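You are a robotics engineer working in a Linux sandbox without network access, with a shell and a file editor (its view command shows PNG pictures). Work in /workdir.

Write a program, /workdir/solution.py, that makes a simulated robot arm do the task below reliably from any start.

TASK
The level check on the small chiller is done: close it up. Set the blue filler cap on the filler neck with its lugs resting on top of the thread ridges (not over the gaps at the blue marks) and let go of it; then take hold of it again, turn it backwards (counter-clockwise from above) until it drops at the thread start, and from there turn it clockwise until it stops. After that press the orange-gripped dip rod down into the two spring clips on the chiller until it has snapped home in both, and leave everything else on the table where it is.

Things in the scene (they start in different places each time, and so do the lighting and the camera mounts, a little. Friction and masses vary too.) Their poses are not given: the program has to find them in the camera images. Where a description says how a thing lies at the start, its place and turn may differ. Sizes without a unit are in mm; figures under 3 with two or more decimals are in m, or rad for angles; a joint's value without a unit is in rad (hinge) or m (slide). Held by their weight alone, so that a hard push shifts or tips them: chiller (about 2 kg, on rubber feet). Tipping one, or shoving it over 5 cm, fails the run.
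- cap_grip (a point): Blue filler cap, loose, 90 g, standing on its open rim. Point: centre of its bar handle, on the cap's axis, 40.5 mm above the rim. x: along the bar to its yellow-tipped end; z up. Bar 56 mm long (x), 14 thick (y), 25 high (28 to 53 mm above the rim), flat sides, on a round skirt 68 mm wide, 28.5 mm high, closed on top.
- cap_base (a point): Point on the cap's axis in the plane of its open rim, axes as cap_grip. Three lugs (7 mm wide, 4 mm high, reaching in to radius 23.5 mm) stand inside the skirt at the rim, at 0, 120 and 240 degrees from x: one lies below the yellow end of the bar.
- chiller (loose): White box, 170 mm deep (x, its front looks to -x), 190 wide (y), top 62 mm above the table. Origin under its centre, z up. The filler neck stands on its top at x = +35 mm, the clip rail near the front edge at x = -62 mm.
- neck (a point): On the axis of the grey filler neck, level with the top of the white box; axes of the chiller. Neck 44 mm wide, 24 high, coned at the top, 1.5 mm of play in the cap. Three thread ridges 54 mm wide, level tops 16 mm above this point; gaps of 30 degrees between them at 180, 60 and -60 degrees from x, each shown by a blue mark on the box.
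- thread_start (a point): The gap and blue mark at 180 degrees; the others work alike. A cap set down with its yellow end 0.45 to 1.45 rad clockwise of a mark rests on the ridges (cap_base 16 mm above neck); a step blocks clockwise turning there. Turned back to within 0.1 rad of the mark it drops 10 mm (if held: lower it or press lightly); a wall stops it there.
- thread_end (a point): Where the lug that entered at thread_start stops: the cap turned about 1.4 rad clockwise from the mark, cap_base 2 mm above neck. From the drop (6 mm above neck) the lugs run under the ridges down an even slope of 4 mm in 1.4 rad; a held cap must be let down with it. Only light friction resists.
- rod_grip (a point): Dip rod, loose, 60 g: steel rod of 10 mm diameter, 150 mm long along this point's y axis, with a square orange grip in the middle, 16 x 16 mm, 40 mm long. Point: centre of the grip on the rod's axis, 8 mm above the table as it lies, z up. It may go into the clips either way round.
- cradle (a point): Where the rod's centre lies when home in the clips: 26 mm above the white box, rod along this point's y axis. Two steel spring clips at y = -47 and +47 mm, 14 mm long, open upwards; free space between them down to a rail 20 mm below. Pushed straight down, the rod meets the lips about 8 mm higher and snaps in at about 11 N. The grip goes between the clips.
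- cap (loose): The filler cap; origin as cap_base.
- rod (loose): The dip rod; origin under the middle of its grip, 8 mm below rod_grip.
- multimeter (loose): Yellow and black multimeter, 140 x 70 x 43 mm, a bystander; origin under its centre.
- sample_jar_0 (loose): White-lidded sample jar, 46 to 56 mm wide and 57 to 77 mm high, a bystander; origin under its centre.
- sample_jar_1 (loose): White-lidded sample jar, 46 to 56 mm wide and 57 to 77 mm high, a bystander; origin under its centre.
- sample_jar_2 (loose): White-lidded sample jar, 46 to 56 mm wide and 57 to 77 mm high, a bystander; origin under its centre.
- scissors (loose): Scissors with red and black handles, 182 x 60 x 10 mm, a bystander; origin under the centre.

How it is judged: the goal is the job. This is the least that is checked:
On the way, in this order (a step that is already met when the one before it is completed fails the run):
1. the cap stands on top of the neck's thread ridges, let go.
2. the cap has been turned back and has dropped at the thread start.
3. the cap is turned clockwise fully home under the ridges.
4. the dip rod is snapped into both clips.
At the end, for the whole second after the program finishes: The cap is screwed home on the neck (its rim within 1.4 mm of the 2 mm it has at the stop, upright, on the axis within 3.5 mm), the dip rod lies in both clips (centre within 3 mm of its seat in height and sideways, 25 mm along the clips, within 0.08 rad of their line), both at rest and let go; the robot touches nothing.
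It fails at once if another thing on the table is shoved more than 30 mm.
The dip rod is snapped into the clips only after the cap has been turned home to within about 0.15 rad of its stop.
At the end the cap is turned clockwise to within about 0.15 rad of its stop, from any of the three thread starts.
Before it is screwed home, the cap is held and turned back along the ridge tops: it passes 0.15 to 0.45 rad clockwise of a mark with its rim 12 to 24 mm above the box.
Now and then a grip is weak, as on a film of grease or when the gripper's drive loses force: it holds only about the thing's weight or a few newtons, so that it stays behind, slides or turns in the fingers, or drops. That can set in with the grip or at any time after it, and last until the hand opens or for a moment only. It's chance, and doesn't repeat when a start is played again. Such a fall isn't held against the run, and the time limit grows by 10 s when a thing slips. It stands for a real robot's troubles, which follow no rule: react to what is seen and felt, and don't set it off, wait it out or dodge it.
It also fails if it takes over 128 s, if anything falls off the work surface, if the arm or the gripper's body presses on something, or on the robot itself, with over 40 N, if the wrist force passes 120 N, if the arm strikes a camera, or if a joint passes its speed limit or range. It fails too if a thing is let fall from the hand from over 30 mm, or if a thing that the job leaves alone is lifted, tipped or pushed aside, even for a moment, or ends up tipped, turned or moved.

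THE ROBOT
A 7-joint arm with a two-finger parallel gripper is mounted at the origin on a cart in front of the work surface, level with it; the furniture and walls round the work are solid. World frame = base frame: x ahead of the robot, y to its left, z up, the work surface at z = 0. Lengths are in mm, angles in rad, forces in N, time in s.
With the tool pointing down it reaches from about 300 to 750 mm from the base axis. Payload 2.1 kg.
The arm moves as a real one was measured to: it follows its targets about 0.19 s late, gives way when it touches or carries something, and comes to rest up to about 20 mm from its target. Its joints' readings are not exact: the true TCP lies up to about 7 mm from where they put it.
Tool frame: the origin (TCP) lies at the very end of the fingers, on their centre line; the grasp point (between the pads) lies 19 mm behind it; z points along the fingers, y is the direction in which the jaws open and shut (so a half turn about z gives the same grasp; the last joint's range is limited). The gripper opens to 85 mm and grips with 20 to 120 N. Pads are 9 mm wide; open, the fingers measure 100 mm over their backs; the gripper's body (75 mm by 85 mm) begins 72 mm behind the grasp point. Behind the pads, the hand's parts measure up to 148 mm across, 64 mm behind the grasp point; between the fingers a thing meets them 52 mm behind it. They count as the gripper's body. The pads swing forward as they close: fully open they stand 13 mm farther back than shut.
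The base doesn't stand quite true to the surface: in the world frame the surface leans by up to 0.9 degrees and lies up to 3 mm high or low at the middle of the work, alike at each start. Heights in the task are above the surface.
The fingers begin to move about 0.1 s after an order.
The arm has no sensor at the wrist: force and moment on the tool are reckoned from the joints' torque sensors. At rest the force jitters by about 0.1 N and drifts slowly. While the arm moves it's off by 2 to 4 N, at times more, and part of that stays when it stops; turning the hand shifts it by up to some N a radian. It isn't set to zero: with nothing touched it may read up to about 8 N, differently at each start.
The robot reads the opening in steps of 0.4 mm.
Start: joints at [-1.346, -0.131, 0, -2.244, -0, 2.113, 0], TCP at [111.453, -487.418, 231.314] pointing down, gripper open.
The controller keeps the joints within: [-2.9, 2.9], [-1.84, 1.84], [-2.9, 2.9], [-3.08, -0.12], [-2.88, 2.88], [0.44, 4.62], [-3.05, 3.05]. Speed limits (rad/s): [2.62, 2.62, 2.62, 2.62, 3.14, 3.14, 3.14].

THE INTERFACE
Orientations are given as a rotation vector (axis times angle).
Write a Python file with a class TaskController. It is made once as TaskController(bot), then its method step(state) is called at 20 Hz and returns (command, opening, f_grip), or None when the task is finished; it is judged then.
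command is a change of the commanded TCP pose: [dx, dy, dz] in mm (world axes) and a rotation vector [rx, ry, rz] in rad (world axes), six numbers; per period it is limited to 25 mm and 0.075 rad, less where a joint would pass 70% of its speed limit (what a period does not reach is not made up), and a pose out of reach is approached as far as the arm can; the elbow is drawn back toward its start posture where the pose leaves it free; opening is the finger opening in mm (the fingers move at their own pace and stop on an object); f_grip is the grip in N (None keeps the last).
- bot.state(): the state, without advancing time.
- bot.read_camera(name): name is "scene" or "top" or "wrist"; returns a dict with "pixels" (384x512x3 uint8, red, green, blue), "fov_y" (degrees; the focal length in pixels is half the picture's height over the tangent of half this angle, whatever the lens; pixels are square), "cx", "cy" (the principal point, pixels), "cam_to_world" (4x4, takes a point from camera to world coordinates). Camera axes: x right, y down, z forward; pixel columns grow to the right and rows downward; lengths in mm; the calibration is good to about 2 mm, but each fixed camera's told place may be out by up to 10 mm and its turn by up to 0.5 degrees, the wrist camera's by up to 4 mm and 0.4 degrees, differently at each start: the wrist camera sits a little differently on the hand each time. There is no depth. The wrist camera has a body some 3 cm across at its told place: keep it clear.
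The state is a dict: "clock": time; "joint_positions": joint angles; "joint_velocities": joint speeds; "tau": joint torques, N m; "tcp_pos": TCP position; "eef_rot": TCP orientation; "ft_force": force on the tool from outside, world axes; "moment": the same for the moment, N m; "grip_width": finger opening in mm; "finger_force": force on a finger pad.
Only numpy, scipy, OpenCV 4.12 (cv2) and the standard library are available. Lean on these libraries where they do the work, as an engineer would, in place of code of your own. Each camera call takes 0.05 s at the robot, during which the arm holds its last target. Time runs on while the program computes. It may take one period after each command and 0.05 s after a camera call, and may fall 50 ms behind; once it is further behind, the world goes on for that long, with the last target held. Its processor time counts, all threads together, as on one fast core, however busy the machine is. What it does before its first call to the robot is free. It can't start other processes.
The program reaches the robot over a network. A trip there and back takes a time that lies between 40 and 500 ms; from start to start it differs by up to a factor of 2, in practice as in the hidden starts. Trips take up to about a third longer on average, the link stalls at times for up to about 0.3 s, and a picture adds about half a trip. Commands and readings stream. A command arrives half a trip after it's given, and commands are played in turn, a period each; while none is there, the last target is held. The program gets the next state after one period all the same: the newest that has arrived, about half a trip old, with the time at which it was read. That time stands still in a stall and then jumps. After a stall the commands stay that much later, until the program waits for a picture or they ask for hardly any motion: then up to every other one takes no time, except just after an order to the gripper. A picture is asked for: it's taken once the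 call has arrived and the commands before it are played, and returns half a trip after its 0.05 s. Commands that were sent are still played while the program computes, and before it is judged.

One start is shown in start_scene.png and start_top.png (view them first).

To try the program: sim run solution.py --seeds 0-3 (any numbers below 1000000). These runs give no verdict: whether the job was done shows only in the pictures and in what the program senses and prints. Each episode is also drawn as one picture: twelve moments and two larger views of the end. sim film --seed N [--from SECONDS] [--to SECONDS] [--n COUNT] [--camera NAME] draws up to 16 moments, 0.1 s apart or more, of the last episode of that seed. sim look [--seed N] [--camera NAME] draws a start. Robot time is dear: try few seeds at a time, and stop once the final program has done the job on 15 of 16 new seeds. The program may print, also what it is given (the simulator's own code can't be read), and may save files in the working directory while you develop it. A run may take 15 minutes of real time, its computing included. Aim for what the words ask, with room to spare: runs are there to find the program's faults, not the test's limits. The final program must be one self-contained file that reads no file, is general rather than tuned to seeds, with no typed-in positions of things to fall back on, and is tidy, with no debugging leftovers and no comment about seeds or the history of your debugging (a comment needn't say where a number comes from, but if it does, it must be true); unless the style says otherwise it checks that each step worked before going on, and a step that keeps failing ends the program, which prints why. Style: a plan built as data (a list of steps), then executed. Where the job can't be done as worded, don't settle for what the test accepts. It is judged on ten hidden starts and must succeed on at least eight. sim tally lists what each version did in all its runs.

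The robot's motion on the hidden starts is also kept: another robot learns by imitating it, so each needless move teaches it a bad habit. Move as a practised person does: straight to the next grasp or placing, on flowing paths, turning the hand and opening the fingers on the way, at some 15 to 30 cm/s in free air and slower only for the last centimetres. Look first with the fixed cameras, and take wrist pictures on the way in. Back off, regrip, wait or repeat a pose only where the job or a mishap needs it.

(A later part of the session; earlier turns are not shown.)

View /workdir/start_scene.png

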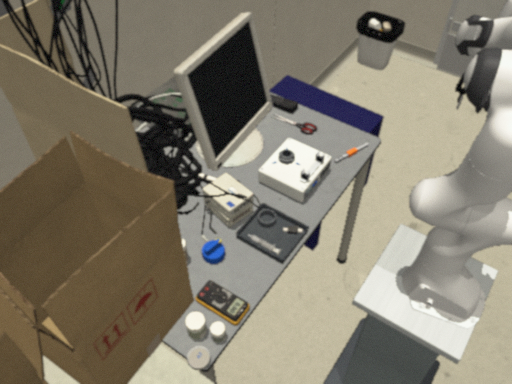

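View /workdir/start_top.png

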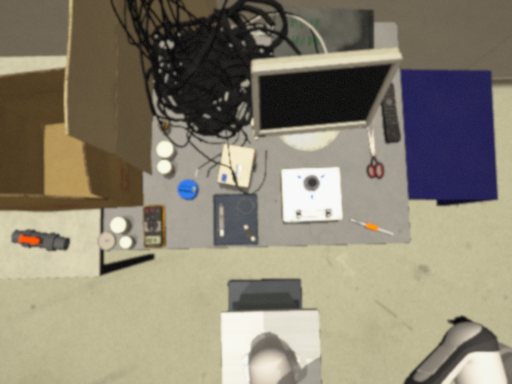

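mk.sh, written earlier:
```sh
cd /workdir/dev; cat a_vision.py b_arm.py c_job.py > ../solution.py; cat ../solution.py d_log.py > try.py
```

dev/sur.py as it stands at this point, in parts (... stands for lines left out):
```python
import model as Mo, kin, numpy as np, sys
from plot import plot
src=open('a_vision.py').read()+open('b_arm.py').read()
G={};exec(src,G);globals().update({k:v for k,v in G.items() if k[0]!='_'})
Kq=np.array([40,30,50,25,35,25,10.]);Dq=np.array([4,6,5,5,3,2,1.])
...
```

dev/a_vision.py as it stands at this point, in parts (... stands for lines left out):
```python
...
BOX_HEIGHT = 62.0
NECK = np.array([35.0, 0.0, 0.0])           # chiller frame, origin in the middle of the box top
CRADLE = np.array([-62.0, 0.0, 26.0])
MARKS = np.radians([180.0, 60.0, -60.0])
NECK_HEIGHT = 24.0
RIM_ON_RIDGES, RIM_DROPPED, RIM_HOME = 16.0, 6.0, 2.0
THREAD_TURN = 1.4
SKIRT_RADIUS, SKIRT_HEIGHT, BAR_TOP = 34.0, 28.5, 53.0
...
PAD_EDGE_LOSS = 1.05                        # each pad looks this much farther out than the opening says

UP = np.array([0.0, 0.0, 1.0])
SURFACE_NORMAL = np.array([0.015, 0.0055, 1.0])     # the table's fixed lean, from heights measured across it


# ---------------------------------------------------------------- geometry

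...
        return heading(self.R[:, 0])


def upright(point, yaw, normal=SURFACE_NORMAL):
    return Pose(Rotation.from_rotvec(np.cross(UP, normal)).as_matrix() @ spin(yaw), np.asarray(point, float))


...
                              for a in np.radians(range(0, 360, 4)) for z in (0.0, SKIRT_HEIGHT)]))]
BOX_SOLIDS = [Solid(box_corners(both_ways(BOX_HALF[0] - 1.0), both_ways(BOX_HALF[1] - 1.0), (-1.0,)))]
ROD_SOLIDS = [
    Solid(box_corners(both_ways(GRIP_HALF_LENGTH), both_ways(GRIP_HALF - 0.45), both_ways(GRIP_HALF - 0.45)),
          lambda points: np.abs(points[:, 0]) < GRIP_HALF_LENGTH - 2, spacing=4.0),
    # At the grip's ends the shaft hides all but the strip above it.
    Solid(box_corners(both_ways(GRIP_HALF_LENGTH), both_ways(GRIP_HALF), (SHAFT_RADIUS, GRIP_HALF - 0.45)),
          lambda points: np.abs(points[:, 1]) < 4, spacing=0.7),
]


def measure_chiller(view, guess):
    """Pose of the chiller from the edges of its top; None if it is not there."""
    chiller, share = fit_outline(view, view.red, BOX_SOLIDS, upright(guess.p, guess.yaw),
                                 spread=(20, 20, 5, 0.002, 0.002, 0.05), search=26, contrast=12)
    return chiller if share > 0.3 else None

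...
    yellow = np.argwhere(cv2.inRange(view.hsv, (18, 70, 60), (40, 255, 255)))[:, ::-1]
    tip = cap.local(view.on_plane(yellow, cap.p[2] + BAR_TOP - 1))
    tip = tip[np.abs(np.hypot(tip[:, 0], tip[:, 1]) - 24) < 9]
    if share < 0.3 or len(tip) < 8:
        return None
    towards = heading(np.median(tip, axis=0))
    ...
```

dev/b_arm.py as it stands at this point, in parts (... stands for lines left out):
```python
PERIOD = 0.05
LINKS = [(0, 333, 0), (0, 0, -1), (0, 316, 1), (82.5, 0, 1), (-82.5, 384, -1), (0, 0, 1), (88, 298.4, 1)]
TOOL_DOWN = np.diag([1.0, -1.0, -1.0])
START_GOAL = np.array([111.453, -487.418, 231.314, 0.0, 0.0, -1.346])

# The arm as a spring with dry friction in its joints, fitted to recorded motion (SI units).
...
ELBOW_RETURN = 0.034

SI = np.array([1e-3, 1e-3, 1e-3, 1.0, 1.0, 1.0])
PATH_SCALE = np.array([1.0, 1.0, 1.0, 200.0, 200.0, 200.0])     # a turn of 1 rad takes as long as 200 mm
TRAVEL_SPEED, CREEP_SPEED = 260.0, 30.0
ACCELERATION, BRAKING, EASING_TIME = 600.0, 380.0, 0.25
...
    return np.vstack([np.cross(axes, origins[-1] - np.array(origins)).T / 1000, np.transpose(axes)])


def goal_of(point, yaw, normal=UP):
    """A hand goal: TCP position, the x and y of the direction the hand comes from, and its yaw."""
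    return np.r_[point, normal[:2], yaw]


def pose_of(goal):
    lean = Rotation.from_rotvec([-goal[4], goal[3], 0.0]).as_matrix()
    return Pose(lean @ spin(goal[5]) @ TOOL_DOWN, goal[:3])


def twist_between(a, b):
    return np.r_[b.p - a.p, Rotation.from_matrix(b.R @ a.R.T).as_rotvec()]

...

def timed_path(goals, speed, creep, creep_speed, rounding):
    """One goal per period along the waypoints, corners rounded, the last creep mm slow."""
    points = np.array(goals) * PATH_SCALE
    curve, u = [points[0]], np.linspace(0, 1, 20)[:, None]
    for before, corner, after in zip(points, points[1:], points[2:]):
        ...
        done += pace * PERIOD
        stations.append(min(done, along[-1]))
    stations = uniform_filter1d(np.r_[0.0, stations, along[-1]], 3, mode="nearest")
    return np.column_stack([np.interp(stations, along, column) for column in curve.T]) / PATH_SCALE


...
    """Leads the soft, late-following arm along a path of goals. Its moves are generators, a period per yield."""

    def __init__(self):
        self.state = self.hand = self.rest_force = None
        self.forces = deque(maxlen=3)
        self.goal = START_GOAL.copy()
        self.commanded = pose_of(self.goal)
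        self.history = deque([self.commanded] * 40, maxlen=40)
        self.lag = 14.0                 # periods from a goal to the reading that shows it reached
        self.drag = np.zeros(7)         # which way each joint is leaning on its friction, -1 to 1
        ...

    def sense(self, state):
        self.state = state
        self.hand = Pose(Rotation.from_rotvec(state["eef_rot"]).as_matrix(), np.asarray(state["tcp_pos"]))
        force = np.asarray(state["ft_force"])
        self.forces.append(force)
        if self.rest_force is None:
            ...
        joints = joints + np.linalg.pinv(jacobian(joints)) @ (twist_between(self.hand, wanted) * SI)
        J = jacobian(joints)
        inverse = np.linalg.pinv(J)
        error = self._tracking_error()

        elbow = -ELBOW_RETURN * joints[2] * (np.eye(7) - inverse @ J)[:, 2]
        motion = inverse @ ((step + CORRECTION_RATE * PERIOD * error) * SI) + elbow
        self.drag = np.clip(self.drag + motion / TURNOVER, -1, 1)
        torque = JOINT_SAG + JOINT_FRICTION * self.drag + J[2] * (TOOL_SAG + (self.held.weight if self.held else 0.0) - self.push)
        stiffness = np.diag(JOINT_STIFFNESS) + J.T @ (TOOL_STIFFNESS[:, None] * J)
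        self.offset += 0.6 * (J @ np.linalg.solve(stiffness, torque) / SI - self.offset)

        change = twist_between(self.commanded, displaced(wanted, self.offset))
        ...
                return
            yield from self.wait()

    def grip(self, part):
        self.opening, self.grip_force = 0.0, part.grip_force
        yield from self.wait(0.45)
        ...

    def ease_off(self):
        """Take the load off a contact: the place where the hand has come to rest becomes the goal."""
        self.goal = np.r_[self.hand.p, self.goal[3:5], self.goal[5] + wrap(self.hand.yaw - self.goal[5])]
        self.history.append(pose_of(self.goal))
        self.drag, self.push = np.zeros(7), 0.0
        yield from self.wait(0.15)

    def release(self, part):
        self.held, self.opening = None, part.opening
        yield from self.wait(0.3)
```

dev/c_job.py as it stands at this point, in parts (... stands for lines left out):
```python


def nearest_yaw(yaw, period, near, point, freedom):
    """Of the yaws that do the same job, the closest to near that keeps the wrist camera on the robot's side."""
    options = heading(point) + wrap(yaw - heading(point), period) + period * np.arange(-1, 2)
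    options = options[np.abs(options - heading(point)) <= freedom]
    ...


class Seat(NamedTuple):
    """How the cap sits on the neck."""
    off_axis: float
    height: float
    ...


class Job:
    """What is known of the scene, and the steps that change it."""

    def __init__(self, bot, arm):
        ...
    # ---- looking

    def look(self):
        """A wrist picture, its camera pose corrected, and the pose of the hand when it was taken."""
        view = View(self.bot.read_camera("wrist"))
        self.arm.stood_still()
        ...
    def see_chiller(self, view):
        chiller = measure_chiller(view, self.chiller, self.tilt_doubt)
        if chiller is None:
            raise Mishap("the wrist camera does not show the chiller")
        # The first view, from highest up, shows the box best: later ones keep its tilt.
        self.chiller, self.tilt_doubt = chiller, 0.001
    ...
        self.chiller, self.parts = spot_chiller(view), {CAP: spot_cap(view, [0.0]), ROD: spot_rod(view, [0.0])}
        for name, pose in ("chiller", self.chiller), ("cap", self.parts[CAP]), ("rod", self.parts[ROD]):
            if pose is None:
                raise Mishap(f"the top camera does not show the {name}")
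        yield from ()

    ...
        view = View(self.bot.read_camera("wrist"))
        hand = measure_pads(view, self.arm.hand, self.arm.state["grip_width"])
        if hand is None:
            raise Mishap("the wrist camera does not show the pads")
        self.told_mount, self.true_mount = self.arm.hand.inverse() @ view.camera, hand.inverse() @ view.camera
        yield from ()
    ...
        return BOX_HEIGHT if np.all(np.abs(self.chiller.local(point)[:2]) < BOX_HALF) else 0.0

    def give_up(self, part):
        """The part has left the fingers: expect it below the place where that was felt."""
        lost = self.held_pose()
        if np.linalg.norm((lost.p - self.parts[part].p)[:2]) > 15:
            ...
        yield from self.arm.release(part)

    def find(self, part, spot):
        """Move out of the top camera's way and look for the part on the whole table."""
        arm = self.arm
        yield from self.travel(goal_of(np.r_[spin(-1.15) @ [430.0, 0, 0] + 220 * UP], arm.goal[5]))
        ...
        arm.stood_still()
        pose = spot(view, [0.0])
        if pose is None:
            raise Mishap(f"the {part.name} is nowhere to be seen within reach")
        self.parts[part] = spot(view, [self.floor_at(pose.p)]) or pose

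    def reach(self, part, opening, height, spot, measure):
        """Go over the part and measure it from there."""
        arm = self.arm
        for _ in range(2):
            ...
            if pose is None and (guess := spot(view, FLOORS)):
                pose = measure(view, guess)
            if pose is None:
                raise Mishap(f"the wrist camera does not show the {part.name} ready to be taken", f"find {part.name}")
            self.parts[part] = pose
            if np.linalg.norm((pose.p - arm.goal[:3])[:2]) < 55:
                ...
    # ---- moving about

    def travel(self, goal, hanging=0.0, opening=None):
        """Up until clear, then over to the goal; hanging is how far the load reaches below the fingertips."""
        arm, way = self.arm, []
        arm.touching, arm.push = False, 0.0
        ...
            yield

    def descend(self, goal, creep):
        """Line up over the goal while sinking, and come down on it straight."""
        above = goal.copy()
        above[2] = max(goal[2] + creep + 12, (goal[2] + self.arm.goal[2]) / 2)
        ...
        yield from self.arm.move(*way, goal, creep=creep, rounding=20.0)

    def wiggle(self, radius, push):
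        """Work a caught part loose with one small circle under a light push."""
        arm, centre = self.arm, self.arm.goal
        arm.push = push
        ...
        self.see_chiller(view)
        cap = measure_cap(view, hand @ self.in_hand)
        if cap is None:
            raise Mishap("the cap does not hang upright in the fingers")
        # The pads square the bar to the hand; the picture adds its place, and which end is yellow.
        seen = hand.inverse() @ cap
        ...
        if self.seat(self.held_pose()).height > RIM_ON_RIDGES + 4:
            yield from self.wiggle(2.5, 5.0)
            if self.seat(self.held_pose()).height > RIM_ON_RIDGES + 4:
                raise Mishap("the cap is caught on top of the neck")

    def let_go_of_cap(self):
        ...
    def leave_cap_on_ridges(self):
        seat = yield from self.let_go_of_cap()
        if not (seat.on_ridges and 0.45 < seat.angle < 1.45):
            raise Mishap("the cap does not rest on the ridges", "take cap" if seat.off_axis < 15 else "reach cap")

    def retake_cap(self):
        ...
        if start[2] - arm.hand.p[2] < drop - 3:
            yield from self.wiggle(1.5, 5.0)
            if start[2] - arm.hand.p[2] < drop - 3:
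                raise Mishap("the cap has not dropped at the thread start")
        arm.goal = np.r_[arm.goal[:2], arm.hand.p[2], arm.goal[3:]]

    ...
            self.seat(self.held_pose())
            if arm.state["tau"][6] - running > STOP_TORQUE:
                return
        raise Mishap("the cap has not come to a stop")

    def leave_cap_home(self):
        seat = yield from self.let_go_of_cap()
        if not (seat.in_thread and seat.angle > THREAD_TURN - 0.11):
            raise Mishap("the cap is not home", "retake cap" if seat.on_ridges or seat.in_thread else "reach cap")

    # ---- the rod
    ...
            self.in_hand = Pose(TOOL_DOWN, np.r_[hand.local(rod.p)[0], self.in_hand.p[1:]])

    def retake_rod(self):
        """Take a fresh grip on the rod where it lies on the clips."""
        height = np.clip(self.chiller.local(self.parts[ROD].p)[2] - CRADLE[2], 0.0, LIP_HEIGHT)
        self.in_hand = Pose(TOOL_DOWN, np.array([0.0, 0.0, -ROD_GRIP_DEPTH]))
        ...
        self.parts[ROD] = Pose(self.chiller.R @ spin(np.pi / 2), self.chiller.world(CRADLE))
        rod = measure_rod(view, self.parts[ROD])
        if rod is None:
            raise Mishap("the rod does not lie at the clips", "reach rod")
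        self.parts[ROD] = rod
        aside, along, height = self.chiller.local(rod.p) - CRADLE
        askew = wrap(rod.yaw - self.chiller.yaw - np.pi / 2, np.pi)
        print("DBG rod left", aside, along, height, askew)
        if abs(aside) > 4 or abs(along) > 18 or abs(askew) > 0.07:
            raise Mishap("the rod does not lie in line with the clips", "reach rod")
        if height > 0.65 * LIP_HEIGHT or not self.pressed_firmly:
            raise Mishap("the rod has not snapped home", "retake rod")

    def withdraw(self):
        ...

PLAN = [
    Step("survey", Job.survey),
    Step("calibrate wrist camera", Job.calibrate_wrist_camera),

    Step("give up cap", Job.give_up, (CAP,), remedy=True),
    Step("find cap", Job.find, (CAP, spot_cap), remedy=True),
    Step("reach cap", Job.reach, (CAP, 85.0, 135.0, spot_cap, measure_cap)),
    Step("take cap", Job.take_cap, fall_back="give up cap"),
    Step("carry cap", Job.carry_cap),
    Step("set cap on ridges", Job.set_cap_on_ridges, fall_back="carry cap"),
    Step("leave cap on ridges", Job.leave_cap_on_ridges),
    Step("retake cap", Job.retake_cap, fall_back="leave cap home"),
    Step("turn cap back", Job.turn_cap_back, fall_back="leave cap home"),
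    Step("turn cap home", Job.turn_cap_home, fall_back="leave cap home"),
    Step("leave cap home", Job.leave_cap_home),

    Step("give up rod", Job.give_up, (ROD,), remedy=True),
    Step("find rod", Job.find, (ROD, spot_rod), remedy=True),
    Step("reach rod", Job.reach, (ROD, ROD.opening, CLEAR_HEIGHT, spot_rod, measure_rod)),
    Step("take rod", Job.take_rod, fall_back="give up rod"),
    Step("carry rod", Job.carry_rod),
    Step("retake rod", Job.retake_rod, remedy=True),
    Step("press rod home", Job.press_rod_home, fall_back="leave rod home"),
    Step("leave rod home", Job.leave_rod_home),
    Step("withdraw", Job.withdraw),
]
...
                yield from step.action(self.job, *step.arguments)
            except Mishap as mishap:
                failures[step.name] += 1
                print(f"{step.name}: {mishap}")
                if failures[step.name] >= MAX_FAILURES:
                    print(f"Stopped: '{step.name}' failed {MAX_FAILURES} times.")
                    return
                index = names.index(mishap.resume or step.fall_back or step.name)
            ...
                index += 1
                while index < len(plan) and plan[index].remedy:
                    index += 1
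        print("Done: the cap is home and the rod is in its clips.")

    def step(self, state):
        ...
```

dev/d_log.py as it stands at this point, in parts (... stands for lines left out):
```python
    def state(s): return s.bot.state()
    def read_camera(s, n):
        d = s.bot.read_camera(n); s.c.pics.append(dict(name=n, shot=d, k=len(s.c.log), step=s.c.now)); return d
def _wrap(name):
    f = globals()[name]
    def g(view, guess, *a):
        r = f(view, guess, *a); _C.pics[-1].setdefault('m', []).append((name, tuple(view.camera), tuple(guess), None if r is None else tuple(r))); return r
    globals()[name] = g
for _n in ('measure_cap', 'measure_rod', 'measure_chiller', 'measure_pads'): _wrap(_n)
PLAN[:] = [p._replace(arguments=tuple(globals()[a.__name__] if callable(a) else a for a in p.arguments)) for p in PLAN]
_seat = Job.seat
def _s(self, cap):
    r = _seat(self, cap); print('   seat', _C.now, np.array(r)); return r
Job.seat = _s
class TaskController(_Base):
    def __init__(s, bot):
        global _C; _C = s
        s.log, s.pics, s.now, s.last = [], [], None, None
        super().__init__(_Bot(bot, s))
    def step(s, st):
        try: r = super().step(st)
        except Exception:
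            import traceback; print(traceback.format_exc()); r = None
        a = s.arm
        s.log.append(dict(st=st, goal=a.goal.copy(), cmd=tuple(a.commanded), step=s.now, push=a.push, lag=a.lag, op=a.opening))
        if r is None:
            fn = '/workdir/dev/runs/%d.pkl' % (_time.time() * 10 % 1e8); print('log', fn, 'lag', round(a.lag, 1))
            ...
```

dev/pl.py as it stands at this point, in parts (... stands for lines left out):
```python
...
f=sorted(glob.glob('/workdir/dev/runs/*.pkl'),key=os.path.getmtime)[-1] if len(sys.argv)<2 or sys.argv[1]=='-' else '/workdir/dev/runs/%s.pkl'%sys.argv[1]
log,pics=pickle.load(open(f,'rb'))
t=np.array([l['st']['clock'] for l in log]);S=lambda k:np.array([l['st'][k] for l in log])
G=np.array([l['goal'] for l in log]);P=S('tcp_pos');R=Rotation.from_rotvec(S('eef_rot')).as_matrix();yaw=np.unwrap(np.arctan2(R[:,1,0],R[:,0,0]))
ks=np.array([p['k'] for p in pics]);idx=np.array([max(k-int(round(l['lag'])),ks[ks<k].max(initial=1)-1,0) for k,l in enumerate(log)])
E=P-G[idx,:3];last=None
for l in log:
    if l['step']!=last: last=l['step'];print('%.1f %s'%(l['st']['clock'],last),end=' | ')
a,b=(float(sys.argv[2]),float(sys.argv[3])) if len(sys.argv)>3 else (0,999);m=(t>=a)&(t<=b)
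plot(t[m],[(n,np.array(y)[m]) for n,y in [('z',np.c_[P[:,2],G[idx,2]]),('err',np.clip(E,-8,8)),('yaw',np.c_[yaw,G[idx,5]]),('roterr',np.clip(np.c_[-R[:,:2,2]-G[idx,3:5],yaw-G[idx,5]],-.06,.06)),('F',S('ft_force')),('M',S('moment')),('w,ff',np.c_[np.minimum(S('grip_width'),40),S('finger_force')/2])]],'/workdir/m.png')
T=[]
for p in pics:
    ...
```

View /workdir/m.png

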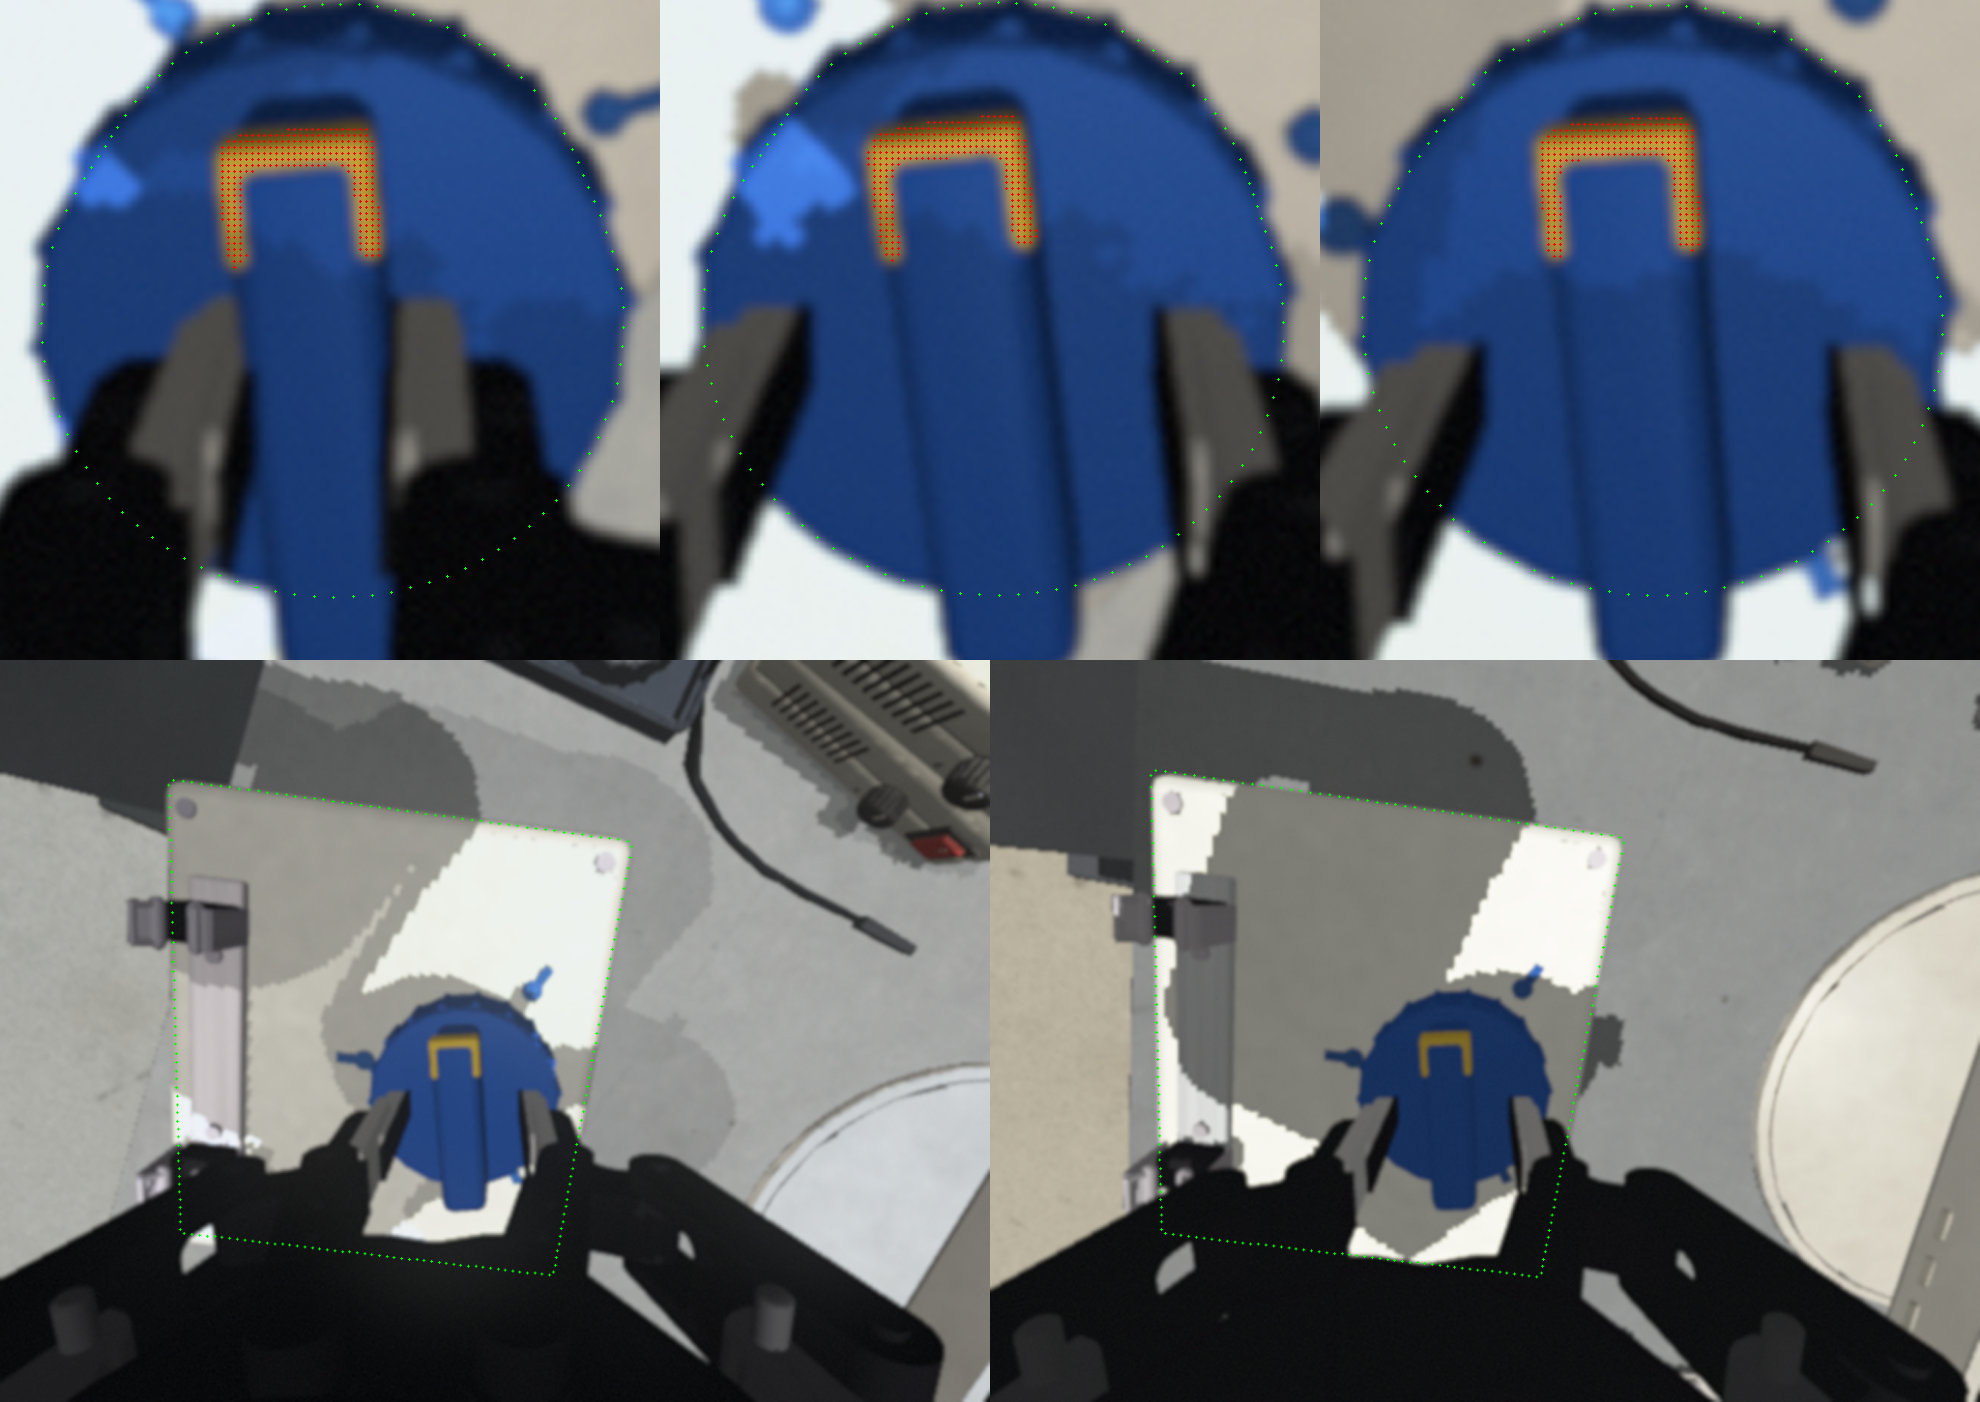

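```bash
cd /workdir/dev; python3 - <<'E'
def sub(s,a,b):
    assert a in s,a
    return s.replace(a,b)
s=open('a_vision.py').read()
s=sub(s,"def measure_chiller(view, guess):","def measure_chiller(view, guess, height_doubt=5.0):")
s=sub(s,"(20, 20, 5, 0.002","(20, 20, height_doubt, 0.002")
s=s.replace("GRIP_HALF - 0.45","GRIP_HALF - 0.5")
s=sub(s,"share < 0.3 or len","share < 0.4 or len")
s=sub(s,'''def upright(point, yaw, normal=SURFACE_NORMAL):
    return Pose(Rotation.from_rotvec(np.cross(UP, normal)).as_matrix() @ spin(yaw), np.asarray(point, float))''','''def upright(point, yaw):
    """The pose of a thing that stands square to the table."""
    return Pose(LEAN @ spin(yaw), np.asarray(point, float))''')
s=sub(s,"measured across it\n","measured across it\nLEAN = Rotation.from_rotvec(np.cross(UP, SURFACE_NORMAL)).as_matrix()\n")
s=sub(s,"NECK_HEIGHT = 24.0\n","NECK_HEIGHT = 24.0\n").replace("MARKS = np.radians([180.0, 60.0, -60.0])\n","MARK_HEADING, MARK_SPACING = np.pi, 2 * np.pi / 3\n")
open('a_vision.py','w').write(s)

s=open('b_arm.py').read()
s=sub(s,"START_GOAL = np.array([111.453, -487.418, 231.314, 0.0, 0.0, -1.346])","START_GOAL = np.array([111.453, -487.418, 231.314, -1.346])     # a goal is the TCP's x, y, z and the hand's yaw\n\n# True joint angles less their readings, fitted to wrist pictures of the chiller from many poses.\nJOINT_OFFSETS = np.array([-0.010, 0.001, 0.005, -0.004, 0.023, -0.008, 0.017])")
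s=sub(s,"PATH_SCALE = np.array([1.0, 1.0, 1.0, 200.0, 200.0, 200.0])     # a turn of 1 rad takes as long as 200 mm","TURN_LENGTH = 200.0     # a turn of 1 rad takes as long as this many mm\nGOAL_SCALE = np.array([1.0, 1.0, 1.0, TURN_LENGTH])\nTWIST_SCALE = np.repeat([1.0, TURN_LENGTH], 3)")
s=sub(s,"np.array(goals) * PATH_SCALE","np.array(goals) * GOAL_SCALE");s=sub(s,"curve.T]) / PATH_SCALE","curve.T]) / GOAL_SCALE");s=s.replace("PATH_SCALE","TWIST_SCALE")
i=s.index("def goal_of");j=s.index("def twist_between")
s=s[:i]+'''def pose_of(goal):
    """The hand at a goal, pointing straight at the table."""
    return Pose(upright(goal[:3], goal[3]).R @ TOOL_DOWN, goal[:3])


'''+s[j:]
s=sub(s,"self.state = self.hand = self.rest_force = None","self.state = self.rest_force = None\n        self.reading = self.hand = None     # the hand's pose as the robot tells it, and corrected\n        self.misreading = np.zeros(6)       # the twist from the one to the other, at the goal")
s=sub(s,'''        self.commanded = pose_of(self.goal)
        self.history = deque([self.commanded] * 40, maxlen=40)''','''        self.commanded = Pose(spin(self.goal[3]) @ TOOL_DOWN, self.goal[:3])
        self.history = deque([pose_of(self.goal)] * 40, maxlen=40)''')
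s=sub(s,'''        self.hand = Pose(Rotation.from_rotvec(state["eef_rot"]).as_matrix(), np.asarray(state["tcp_pos"]))
''','''        self.reading = Pose(Rotation.from_rotvec(state["eef_rot"]).as_matrix(), np.asarray(state["tcp_pos"]))
        self.hand = displaced(self.reading, jacobian(state["joint_positions"]) @ JOINT_OFFSETS / SI)
''')
s=sub(s,"        error = self._tracking_error()\n","        error = self._tracking_error()\n        self.misreading = J @ JOINT_OFFSETS / SI\n")
s=sub(s,"torque) / SI - self.offset)","torque) / SI - self.misreading - self.offset)")
s=sub(s,"np.r_[self.hand.p, self.goal[3:5], self.goal[5] + wrap(self.hand.yaw - self.goal[5])]","np.r_[self.hand.p, self.nearest_turn(self.hand.yaw, 2 * np.pi)]")
s=sub(s,'''    def grip(self, part):''','''    def nearest_turn(self, yaw, period):
        """Of the yaws a whole number of periods from this one, the closest to the goal's."""
        return self.goal[3] + wrap(yaw - self.goal[3], period)

    def grip(self, part):''')
s=sub(s,"        self.held, self.opening = None, part.opening\n","        self.held, self.opening = None, max(part.opening, min(85.0, self.state[\"grip_width\"] + 10 * bool(self.held)))\n")
open('b_arm.py','w').write(s)
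E
cat > c_job.py <<'E'

# ---------------------------------------------------------------- the job

CAP = Part("cap", weight=0.9, opening=35.0, grip_force=50.0)
ROD = Part("rod", weight=0.6, opening=35.0, grip_force=80.0)

CAP_GRIP_HEIGHT = 34.5      # fingertips above the rim
ROD_GRIP_DEPTH = 5.5        # fingertips below the rod's axis
CLEAR_HEIGHT = 134.0        # what is this high passes over the clips, the neck and the cap on it
SET_DOWN_ANGLE = 0.8        # clockwise of a mark
STOP_TORQUE = 0.15          # N m above the thread's friction
SNAP_PUSHES = (22.0, 30.0)
FLOORS = (0.0, 30.0, BOX_HEIGHT, 90.0)      # heights at which a dropped part is looked for


def handy_yaw(yaw, period, near, point, freedom):
    """Of the yaws that do the same job, the closest to near that keeps the wrist camera on the robot's side."""
    options = heading(point) + wrap(yaw - heading(point), period) + period * np.arange(-1, 2)
    options = options[np.abs(options - heading(point)) <= freedom]
    return options[np.argmin(np.abs(options - near))]


class Seat(NamedTuple):
    """How the cap sits on the neck."""
    off_axis: float
    height: float
    angle: float        # clockwise of a mark

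    @property
    def on_ridges(self):
        return self.off_axis < 6 and abs(self.height - RIM_ON_RIDGES) < 5

    @property
    def in_thread(self):
        return self.off_axis < 6 and self.height <= RIM_ON_RIDGES - 5


class Job:
    """What is known of the scene, and the steps that change it."""

    def __init__(self, bot, arm):
        self.bot, self.arm = bot, arm
        self.chiller = None
        self.chiller_measured = False
        self.parts = {}                 # last known pose of the cap and of the rod
        self.in_hand = None             # pose of the held part in the tool frame
        self.told_mount = self.true_mount = None
        self.rod_pressed_firmly = False

    # ---- looking

    def look(self):
        """A wrist picture, its camera pose corrected, and the pose of the hand when it was taken."""
        view = View(self.bot.read_camera("wrist"))
        self.arm.stood_still()
        hand = displaced(view.camera @ self.told_mount.inverse(), self.arm.misreading)
        view.camera = hand @ self.true_mount
        return view, hand

    def see_chiller(self, view):
        """The first view, from highest up, shows the box best; later ones only follow it if it has moved."""
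        chiller = measure_chiller(view, self.chiller, height_doubt=0.3 if self.chiller_measured else 5.0)
        if chiller is not None:
            self.chiller, self.chiller_measured = chiller, True
        if not self.chiller_measured:
            raise Mishap("the wrist camera does not show the chiller")

    def survey(self):
        view = View(self.bot.read_camera("top"))
        self.chiller, self.parts = spot_chiller(view), {CAP: spot_cap(view, [0.0]), ROD: spot_rod(view, [0.0])}
        for name, pose in ("chiller", self.chiller), ("cap", self.parts[CAP]), ("rod", self.parts[ROD]):
            if pose is None:
                raise Mishap(f"the top camera does not show the {name}")

    def calibrate_wrist_camera(self):
        view, reading = View(self.bot.read_camera("wrist")), self.arm.reading
        hand = measure_pads(view, reading, self.arm.state["grip_width"])
        if hand is None:
            raise Mishap("the wrist camera does not show the pads")
        self.told_mount, self.true_mount = reading.inverse() @ view.camera, hand.inverse() @ view.camera

    def floor_at(self, point):
        return BOX_HEIGHT if np.all(np.abs(self.chiller.local(point)[:2]) < BOX_HALF) else 0.0

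    def give_up(self, part):
        """The part has left the fingers: expect it below the place where that was felt."""
        lost = self.held_pose()
        if np.linalg.norm((lost.p - self.parts[part].p)[:2]) > 15:
            self.parts[part] = upright(np.r_[lost.p[:2], self.floor_at(lost.p)], lost.yaw)
        yield from self.arm.release(part)

    def find(self, part, spot):
        """Move out of the top camera's way and look for the part on the whole table."""
        yield from self.travel(np.r_[START_GOAL[:3], handy_yaw(0.0, 0.1, self.arm.goal[3], START_GOAL, 1.5)])
        view = View(self.bot.read_camera("top"))
        self.arm.stood_still()
        pose = spot(view, [0.0])
        if pose is None:
            raise Mishap(f"the {part.name} is nowhere to be seen within reach")
        self.parts[part] = spot(view, [self.floor_at(pose.p)]) or pose

    def reach(self, part, opening, spot, measure):
        """Go over the part and measure it from there."""
        arm = self.arm
        for _ in range(2):
            guess = self.parts[part]
            yaw = handy_yaw(guess.yaw, np.pi, arm.goal[3], guess.p, 1.7)
            yield from self.travel(np.r_[guess.p + CLEAR_HEIGHT * UP, yaw], opening=opening)
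            view, _ = self.look()
            pose = measure(view, guess)
            if pose is None and (guess := spot(view, FLOORS)):
                pose = measure(view, guess)
            if pose is None:
                raise Mishap(f"the wrist camera does not show the {part.name} ready to be taken", f"find {part.name}")
            self.parts[part] = pose
            if np.linalg.norm((pose.p - arm.goal[:3])[:2]) < 55:
                return

    # ---- moving about

    def travel(self, goal, hanging=0.0, opening=None):
        """Up until clear, then over to the goal; hanging is how far the load reaches below the fingertips."""
        arm, way = self.arm, []
        arm.touching, arm.push = False, 0.0
        start, clear = arm.goal, max(CLEAR_HEIGHT + hanging, goal[2])
        rising = start[2] < clear - 10 and np.linalg.norm((goal - start)[:2]) > 5
        if rising:
            way.append(np.r_[start[:2], clear, start[3]])
        middle = ((way[-1] if way else start) + goal) / 2
        radius = np.hypot(*middle[:2])
        if radius < 340:                # swing round the base
            way.append(np.r_[middle[:2] * 420 / radius, middle[2:]])
        for _ in arm.move(*way, goal, rounding=55.0 if rising else 300.0):
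            if opening and arm.goal[2] > goal[2] - 15:
                arm.opening = opening
            yield

    def descend(self, goal, creep):
        """Line up over the goal while sinking, and come down on it straight."""
        above = goal.copy()
        above[2] = max(goal[2] + creep + 12, (goal[2] + self.arm.goal[2]) / 2)
        way = [above] if above[2] < self.arm.goal[2] else []
        yield from self.arm.move(*way, goal, creep=creep, rounding=20.0)

    def wiggle(self, radius, push):
        """Work a caught part loose with one small circle under a light push."""
        arm, centre = self.arm, self.arm.goal
        arm.push = push
        ring = [centre + radius * np.r_[np.cos(a), np.sin(a), 0, 0] for a in np.linspace(0, 2 * np.pi, 9)]
        yield from arm.move(*ring, centre, speed=20.0)
        yield from arm.settle()

    def placing(self, point, yaw):
        """The goal that brings the held part to this point of the chiller."""
        goal = np.r_[self.chiller.world(point), yaw]
        goal[:3] -= pose_of(goal).R @ self.in_hand.p
        return goal

    def held_pose(self):
        return self.arm.hand @ self.in_hand

    # ---- the cap

    def seat(self, cap):
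        rim = self.chiller.local(cap.p) - NECK
        angle = (self.chiller.yaw + MARK_HEADING - cap.yaw + 0.3) % MARK_SPACING - 0.3
        return Seat(np.hypot(*rim[:2]), rim[2], angle)

    def set_down_yaw(self):
        return self.chiller.yaw + MARK_HEADING - SET_DOWN_ANGLE + self.in_hand.yaw

    def cap_grip(self):
        cap = self.parts[CAP]
        goal = np.r_[cap.world(CAP_GRIP_HEIGHT * UP), self.arm.nearest_turn(cap.yaw, np.pi)]
        self.in_hand = pose_of(goal).inverse() @ cap
        return goal

    def take_cap(self):
        self.arm.opening = CAP.opening
        yield from self.descend(self.cap_grip(), creep=10)
        yield from self.arm.grip(CAP)

    def carry_cap(self):
        yaw = handy_yaw(self.set_down_yaw(), MARK_SPACING, self.arm.goal[3], self.chiller.p, 1.25)
        yield from self.travel(self.placing(NECK + (CLEAR_HEIGHT - BOX_HEIGHT) * UP, yaw), hanging=CAP_GRIP_HEIGHT)
        view, hand = self.look()
        yield from self.arm.wait()
        self.see_chiller(view)
        cap = measure_cap(view, hand @ self.in_hand)
        if cap is None:
            raise Mishap("the cap does not hang upright in the fingers")
        self.in_hand = hand.inverse() @ cap

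    def set_cap_on_ridges(self):
        arm = self.arm
        yaw = arm.nearest_turn(self.set_down_yaw(), MARK_SPACING)
        yield from self.descend(self.placing(NECK + (RIM_ON_RIDGES - 2) * UP, yaw), creep=16)
        arm.touching, arm.push = True, 2.0
        yield from arm.settle()
        if self.seat(self.held_pose()).height > RIM_ON_RIDGES + 4:
            yield from self.wiggle(2.5, 5.0)
            if self.seat(self.held_pose()).height > RIM_ON_RIDGES + 4:
                raise Mishap("the cap is caught on top of the neck")

    def let_go_of_cap(self):
        """Open the fingers and see how the cap sits; None if it is not there upright."""
        arm = self.arm
        if arm.held:
            self.parts[CAP] = self.held_pose()
            yield from arm.ease_off()
        yield from arm.release(CAP)
        view, _ = self.look()
        self.see_chiller(view)
        cap = measure_cap(view, self.parts[CAP])
        if cap is None:
            return None
        self.parts[CAP] = cap
        return self.seat(cap)

    def leave_cap_on_ridges(self):
        seat = yield from self.let_go_of_cap()
        if seat is None or seat.off_axis > 15:
            raise Mishap("the cap does not stand on the neck", "reach cap")
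        if not (seat.on_ridges and 0.45 < seat.angle < 1.45):
            raise Mishap("the cap does not rest on the ridges", "take cap")

    def retake_cap(self):
        yield from self.arm.move(self.cap_grip())
        yield from self.arm.grip(CAP)

    def on_axis(self, height, yaw):
        """The goal that centres the held cap on the neck, with the hand at this height."""
        return np.r_[self.placing(NECK + RIM_DROPPED * UP, yaw)[:2], height, yaw]

    def turn_cap_back(self):
        arm, seat = self.arm, self.seat(self.parts[CAP])
        if seat.in_thread:
            return
        top, at_mark, drop = arm.goal[2], arm.goal[3] + seat.angle, RIM_ON_RIDGES - RIM_DROPPED
        arm.touching, arm.push = True, 2.0
        yield from arm.move(self.on_axis(top - 0.5, at_mark - 0.05), self.on_axis(top - drop - 2, at_mark + 0.05),
                            speed=180.0, creep=28, rounding=8.0)
        yield from arm.settle()
        if top - arm.hand.p[2] < drop - 3:
            yield from self.wiggle(1.5, 5.0)
            if top - arm.hand.p[2] < drop - 3:
                raise Mishap("the cap has not dropped at the thread start")
        arm.goal = self.on_axis(arm.hand.p[2], arm.goal[3])

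    def turn_cap_home(self):
        arm = self.arm
        left = max(0.0, THREAD_TURN - self.seat(pose_of(arm.goal) @ self.in_hand).angle)
        low, at_stop = arm.goal[2] - left * (RIM_DROPPED - RIM_HOME) / THREAD_TURN, arm.goal[3] - left
        arm.touching, arm.push = True, 2.0
        yield from arm.move(self.on_axis(low, at_stop - 0.07), speed=180.0, creep=25, creep_speed=50.0)
        running = arm.state["tau"][6]       # the readings are late: this one is from before the stop
        for past in (0.07, 0.12, 0.17):
            yield from arm.move(self.on_axis(low, at_stop - past), speed=50.0)
            yield from arm.settle()
            if arm.state["tau"][6] - running > STOP_TORQUE:
                return
        raise Mishap("the cap has not come to a stop")

    def leave_cap_home(self):
        seat = yield from self.let_go_of_cap()
        if seat is None:
            raise Mishap("the wrist camera does not show the cap on the neck")
        if not (seat.in_thread and seat.angle > THREAD_TURN - 0.08):
            off_neck = seat.off_axis > 15 or seat.height > RIM_ON_RIDGES + 5
            raise Mishap("the cap is not home", "reach cap" if off_neck else "retake cap")

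    # ---- the rod

    def take_rod(self):
        arm, rod = self.arm, self.parts[ROD].p
        # The grip is too small to give its distance well, so unless it clearly lies on something it is
        # slid along the line of sight on to the table; otherwise the fingers go a little deeper to be sure.
        camera = (pose_of(arm.goal) @ self.true_mount).p
        rod_height, camera_height = self.chiller.local([rod, camera])[:, 2] + BOX_HEIGHT - GRIP_HALF
        if rod_height < 14:
            rod = rod + (rod - camera) * rod_height / (camera_height - rod_height)
        else:
            rod = rod - 5 * UP
        goal = np.r_[rod - ROD_GRIP_DEPTH * UP, arm.nearest_turn(self.parts[ROD].yaw, np.pi)]
        self.in_hand = Pose(TOOL_DOWN, -ROD_GRIP_DEPTH * UP)
        yield from self.descend(goal, creep=12)
        yield from arm.grip(ROD)

    def carry_rod(self):
        yaw = handy_yaw(self.chiller.yaw + np.pi / 2, np.pi, self.arm.goal[3], self.chiller.p, 2.2)
        above = np.r_[CRADLE[:2], CLEAR_HEIGHT + GRIP_HALF - BOX_HEIGHT]
        yield from self.travel(self.placing(above, yaw), hanging=GRIP_HALF - ROD_GRIP_DEPTH)
        view, hand = self.look()
        yield from self.arm.wait()
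        self.see_chiller(view)
        rod = measure_rod(view, hand @ self.in_hand)
        # A rod that has tipped in the fingers fits no level outline; the clips will level it again.
        if rod is not None:
            along, _, depth = hand.local(rod.p)
            self.in_hand = Pose(TOOL_DOWN @ spin(wrap(rod.yaw - hand.yaw, np.pi)), np.array([along, 0.0, depth]))

    def retake_rod(self):
        """Take a fresh grip on the rod where it lies on the clips."""
        height = np.clip(self.chiller.local(self.parts[ROD].p)[2] - CRADLE[2], 0.0, LIP_HEIGHT)
        self.in_hand = Pose(TOOL_DOWN, -ROD_GRIP_DEPTH * UP)
        yield from self.arm.move(self.placing(CRADLE + height * UP, self.arm.goal[3]))
        yield from self.arm.grip(ROD)

    def press_rod_home(self):
        arm = self.arm
        self.rod_pressed_firmly = False
        yaw = arm.nearest_turn(self.chiller.yaw + np.pi / 2 + self.in_hand.yaw, np.pi)
        yield from self.descend(self.placing(CRADLE, yaw), creep=18)
        arm.touching = True
        for push in SNAP_PUSHES:
            for arm.push in np.linspace(arm.push, push, 15):
                yield from arm.wait()
            yield from arm.settle()
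            height = self.chiller.local(self.held_pose().p)[2] - CRADLE[2]
            if height < LIP_HEIGHT / 2:
                # A hand far below the seat has slid down the grip instead of pushing it.
                self.rod_pressed_firmly = height > -LIP_HEIGHT and arm.force[2] > 0.6 * push
                return

    def leave_rod_home(self):
        arm = self.arm
        yield from arm.ease_off()
        yield from arm.release(ROD)
        view, _ = self.look()
        self.see_chiller(view)
        self.parts[ROD] = upright(self.chiller.world(CRADLE), self.chiller.yaw + np.pi / 2)
        rod = measure_rod(view, self.parts[ROD])
        if rod is None:
            raise Mishap("the rod does not lie at the clips", "reach rod")
        self.parts[ROD] = rod
        aside, along, height = self.chiller.local(rod.p) - CRADLE
        askew = wrap(rod.yaw - self.chiller.yaw - np.pi / 2, np.pi)
        if abs(aside) > 4 or abs(along) > 18 or abs(askew) > 0.07:
            raise Mishap("the rod does not lie in line with the clips", "reach rod")
        if height > LIP_HEIGHT / 2 or not self.rod_pressed_firmly:
            raise Mishap("the rod has not snapped home", "retake rod")

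    def withdraw(self):
        self.arm.touching = False
        yield from self.arm.move(self.arm.goal + np.r_[60 * UP, 0.0])


# ---------------------------------------------------------------- the plan

class Step(NamedTuple):
    name: str
    action: Callable            # a method of Job, a generator if it moves the arm; raises Mishap if it did not work
    arguments: tuple = ()
    fall_back: str = ""         # where to go on after a mishap that names no step; by default, try again
    remedy: bool = False        # a remedy is run only when a mishap leads to it


PLAN = [
    Step("survey", Job.survey),
    Step("calibrate wrist camera", Job.calibrate_wrist_camera),

    Step("give up cap", Job.give_up, (CAP,), remedy=True),
    Step("find cap", Job.find, (CAP, spot_cap), remedy=True),
    Step("reach cap", Job.reach, (CAP, 85.0, spot_cap, measure_cap)),
    Step("take cap", Job.take_cap, fall_back="give up cap"),
    Step("carry cap", Job.carry_cap),
    Step("set cap on ridges", Job.set_cap_on_ridges, fall_back="carry cap"),
    Step("leave cap on ridges", Job.leave_cap_on_ridges),
    Step("retake cap", Job.retake_cap, fall_back="leave cap home"),
    Step("turn cap back", Job.turn_cap_back, fall_back="leave cap home"),
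    Step("turn cap home", Job.turn_cap_home, fall_back="leave cap home"),
    Step("leave cap home", Job.leave_cap_home),

    Step("give up rod", Job.give_up, (ROD,), remedy=True),
    Step("find rod", Job.find, (ROD, spot_rod), remedy=True),
    Step("reach rod", Job.reach, (ROD, ROD.opening, spot_rod, measure_rod)),
    Step("take rod", Job.take_rod, fall_back="give up rod"),
    Step("carry rod", Job.carry_rod),
    Step("retake rod", Job.retake_rod, remedy=True),
    Step("press rod home", Job.press_rod_home, fall_back="leave rod home"),
    Step("leave rod home", Job.leave_rod_home),
    Step("withdraw", Job.withdraw),
]
MAX_FAILURES = 4        # of any one step


class TaskController:
    def __init__(self, bot):
        self.arm = Arm()
        self.job = Job(bot, self.arm)
        self.run = self.execute(PLAN)

    def execute(self, plan):
        names = [step.name for step in plan]
        failures, index = Counter(), 0
        while index < len(plan):
            step = plan[index]
            try:
                yield from step.action(self.job, *step.arguments) or ()
            except Mishap as mishap:
                failures[step.name] += 1
                print(f"{step.name}: {mishap}")
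                if failures[step.name] >= MAX_FAILURES:
                    print(f"Stopped: '{step.name}' failed {MAX_FAILURES} times.")
                    return
                index = names.index(mishap.resume or step.fall_back or step.name)
            else:
                index += 1
                while index < len(plan) and plan[index].remedy:
                    index += 1
        print("Done: the cap is home and the rod is in its clips.")

    def step(self, state):
        self.arm.sense(state)
        try:
            next(self.run)
        except StopIteration:
            return None
        return self.arm.command()
E
python3 - <<'E'
s=open('d_log.py').read()
i=s.index("def _wrap");j=s.index("class TaskController(_Base)")
s=s[:i]+'''def _wrap(name):
    f = globals()[name]
    def g(view, guess, *a, **k):
        r = f(view, guess, *a, **k); _C.pics[-1].setdefault('m', []).append((name, tuple(view.camera), tuple(guess), None if r is None else tuple(r))); return r
    globals()[name] = g
for _n in ('measure_cap', 'measure_rod', 'measure_chiller', 'measure_pads'): _wrap(_n)
def _act(p):
    def g(job, *a):
        _C.now = p.name; n = p.name; arm = job.arm
        try: yield from p.action(job, *a) or ()
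        finally:
            if n.startswith('carry'): print('  ', n, 'in hand', job.in_hand.p, round(job.in_hand.yaw, 2))
            if n in ('set cap on ridges', 'turn cap back', 'turn cap home'): print('  ', n, np.array(job.seat(job.held_pose())), 'F', arm.force)
            if n.startswith('leave cap'): print('  ', n, np.array(job.seat(job.parts[CAP])))
            if n.startswith('press'): print('  ', n, job.chiller.local(job.held_pose().p) - CRADLE, arm.force)
            if n.startswith('leave rod'): print('  ', n, job.chiller.local(job.parts[ROD].p) - CRADLE)
    return p._replace(action=g, arguments=tuple(globals()[a.__name__] if callable(a) else a for a in p.arguments))
PLAN[:] = [_act(p) for p in PLAN]
'''+s[j:]
s=s.replace("dict(st=st,","dict(st=st, hand=tuple(a.hand),")
open('d_log.py','w').write(s)
s=open('pl.py').read()
s=s.replace("P=S('tcp_pos');R=Rotation.from_rotvec(S('eef_rot')).as_matrix()","P=np.array([l['hand'][1] for l in log]);R=np.array([l['hand'][0] for l in log])").replace("G[idx,3:5]","SURFACE_NORMAL[:2]").replace("G[idx,5]","G[idx,3]")
open('pl.py','w').write(s)
E
sh mk.sh; cd ..; sim run dev/try.py --seeds 6-7,20,23
```

```text
seed 6: ran (35.83 s)
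  peaks (forces smoothed over 0.04 s; joint_speed as a share of its limit): {'wrist_N': 26.33, 'joint_speed': 0.42}
  printed:
       carry cap in hand [ 1.452  0.137 32.6  ] 3.13
       set cap on ridges [ 1.043 15.777  0.798] F [-0.385  2.378  5.644]
       leave cap on ridges [ 1.008 15.348  0.796]
       turn cap back [ 0.94   5.909 -0.049] F [-2.497 -0.297  2.869]
       turn cap home [0.234 2.106 1.453] F [1.43  0.113 1.377]
       leave cap home [1.322 1.144 1.401]
       carry rod in hand [ 0.502  0.    -6.206] -0.02
       press rod home [-0.257 -0.43  -6.469] [-1.1   -0.347 15.842]
       leave rod home [-0.085  1.533 -1.211]
    Done: the cap is home and the rod is in its clips.
    log /workdir/dev/runs/92158039.pkl lag 13.1
seed 7: ran (35.62 s)
  peaks (forces smoothed over 0.04 s; joint_speed as a share of its limit): {'wrist_N': 24.94, 'joint_speed': 0.41}
  printed:
       carry cap in hand [-3.956 -0.21  33.874] 0.08
       set cap on ridges [ 0.78  15.587  0.8  ] F [-1.999 -0.951  6.838]
       leave cap on ridges [ 1.54  15.951  0.72 ]
       turn cap back [ 2.403  7.206 -0.046] F [-2.887  0.173  3.854]
       turn cap home [3.462 3.92  1.457] F [0.838 0.176 0.431]
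       leave cap home [0.241 2.205 1.415]
       carry rod in hand [-2.697  0.    -8.792] 0.01
       press rod home [0.924 0.007 0.97 ] [-3.66   1.037 19.403]
       leave rod home [-0.142 -0.147  1.446]
    Done: the cap is home and the rod is in its clips.
    log /workdir/dev/runs/92157989.pkl lag 13.2
seed 20: ran (40.02 s)
  peaks (forces smoothed over 0.04 s; joint_speed as a share of its limit): {'wrist_N': 23.62, 'joint_speed': 0.42}
  printed:
       carry cap in hand [ 4.526 -0.103 34.608] -3.14
       set cap on ridges [ 0.992 16.389  0.795] F [-0.003  0.     7.178]
       leave cap on ridges [ 1.193 16.248  0.786]
       turn cap back [ 0.997  7.513 -0.05 ] F [-2.31  -0.058  5.358]
       turn cap home [0.251 3.959 1.456] F [2.91  0.991 1.552]
       leave cap home [0.934 2.246 1.408]
       carry rod in hand [  0.767   0.    -10.231] 0.02
       press rod home [ 0.783 -2.067  1.321] [-0.054  1.416 19.54 ]
       leave rod home [ 0.045 -4.21  -0.74 ]
    Done: the cap is home and the rod is in its clips.
    log /workdir/dev/runs/92158008.pkl lag 18.3
seed 23: ran (36.32 s)
  peaks (forces smoothed over 0.04 s; joint_speed as a share of its limit): {'wrist_N': 28.54, 'joint_speed': 0.38}
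  printed:
       carry cap in hand [ 2.103 -0.155 32.121] 0.04
       set cap on ridges [ 0.502 16.068  0.806] F [-1.716  1.304  8.269]
       leave cap on ridges [ 0.849 16.057  0.769]
       turn cap back [ 0.309  7.55  -0.042] F [-0.889 -1.653  4.211]
       turn cap home [1.097 3.946 1.457] F [ 1.93  -1.682  2.098]
       leave cap home [0.802 2.532 1.409]
       carry rod in hand [ 0.507  0.    -5.359] -0.01
       press rod home [ 0.675  0.324 -1.37 ] [-3.608 -0.784 19.139]
       leave rod home [ 0.359  0.356 -0.   ]
    Done: the cap is home and the rod is in its clips.
    log /workdir/dev/runs/92158017.pkl lag 14.7
seed 6 drawn, picture: /workdir/pics/film_13_6.png
seed 7 drawn, picture: /workdir/pics/film_13_7.png
seed 20 drawn, picture: /workdir/pics/film_13_20.png
seed 23 drawn, picture: /workdir/pics/film_13_23.png
4 run
```

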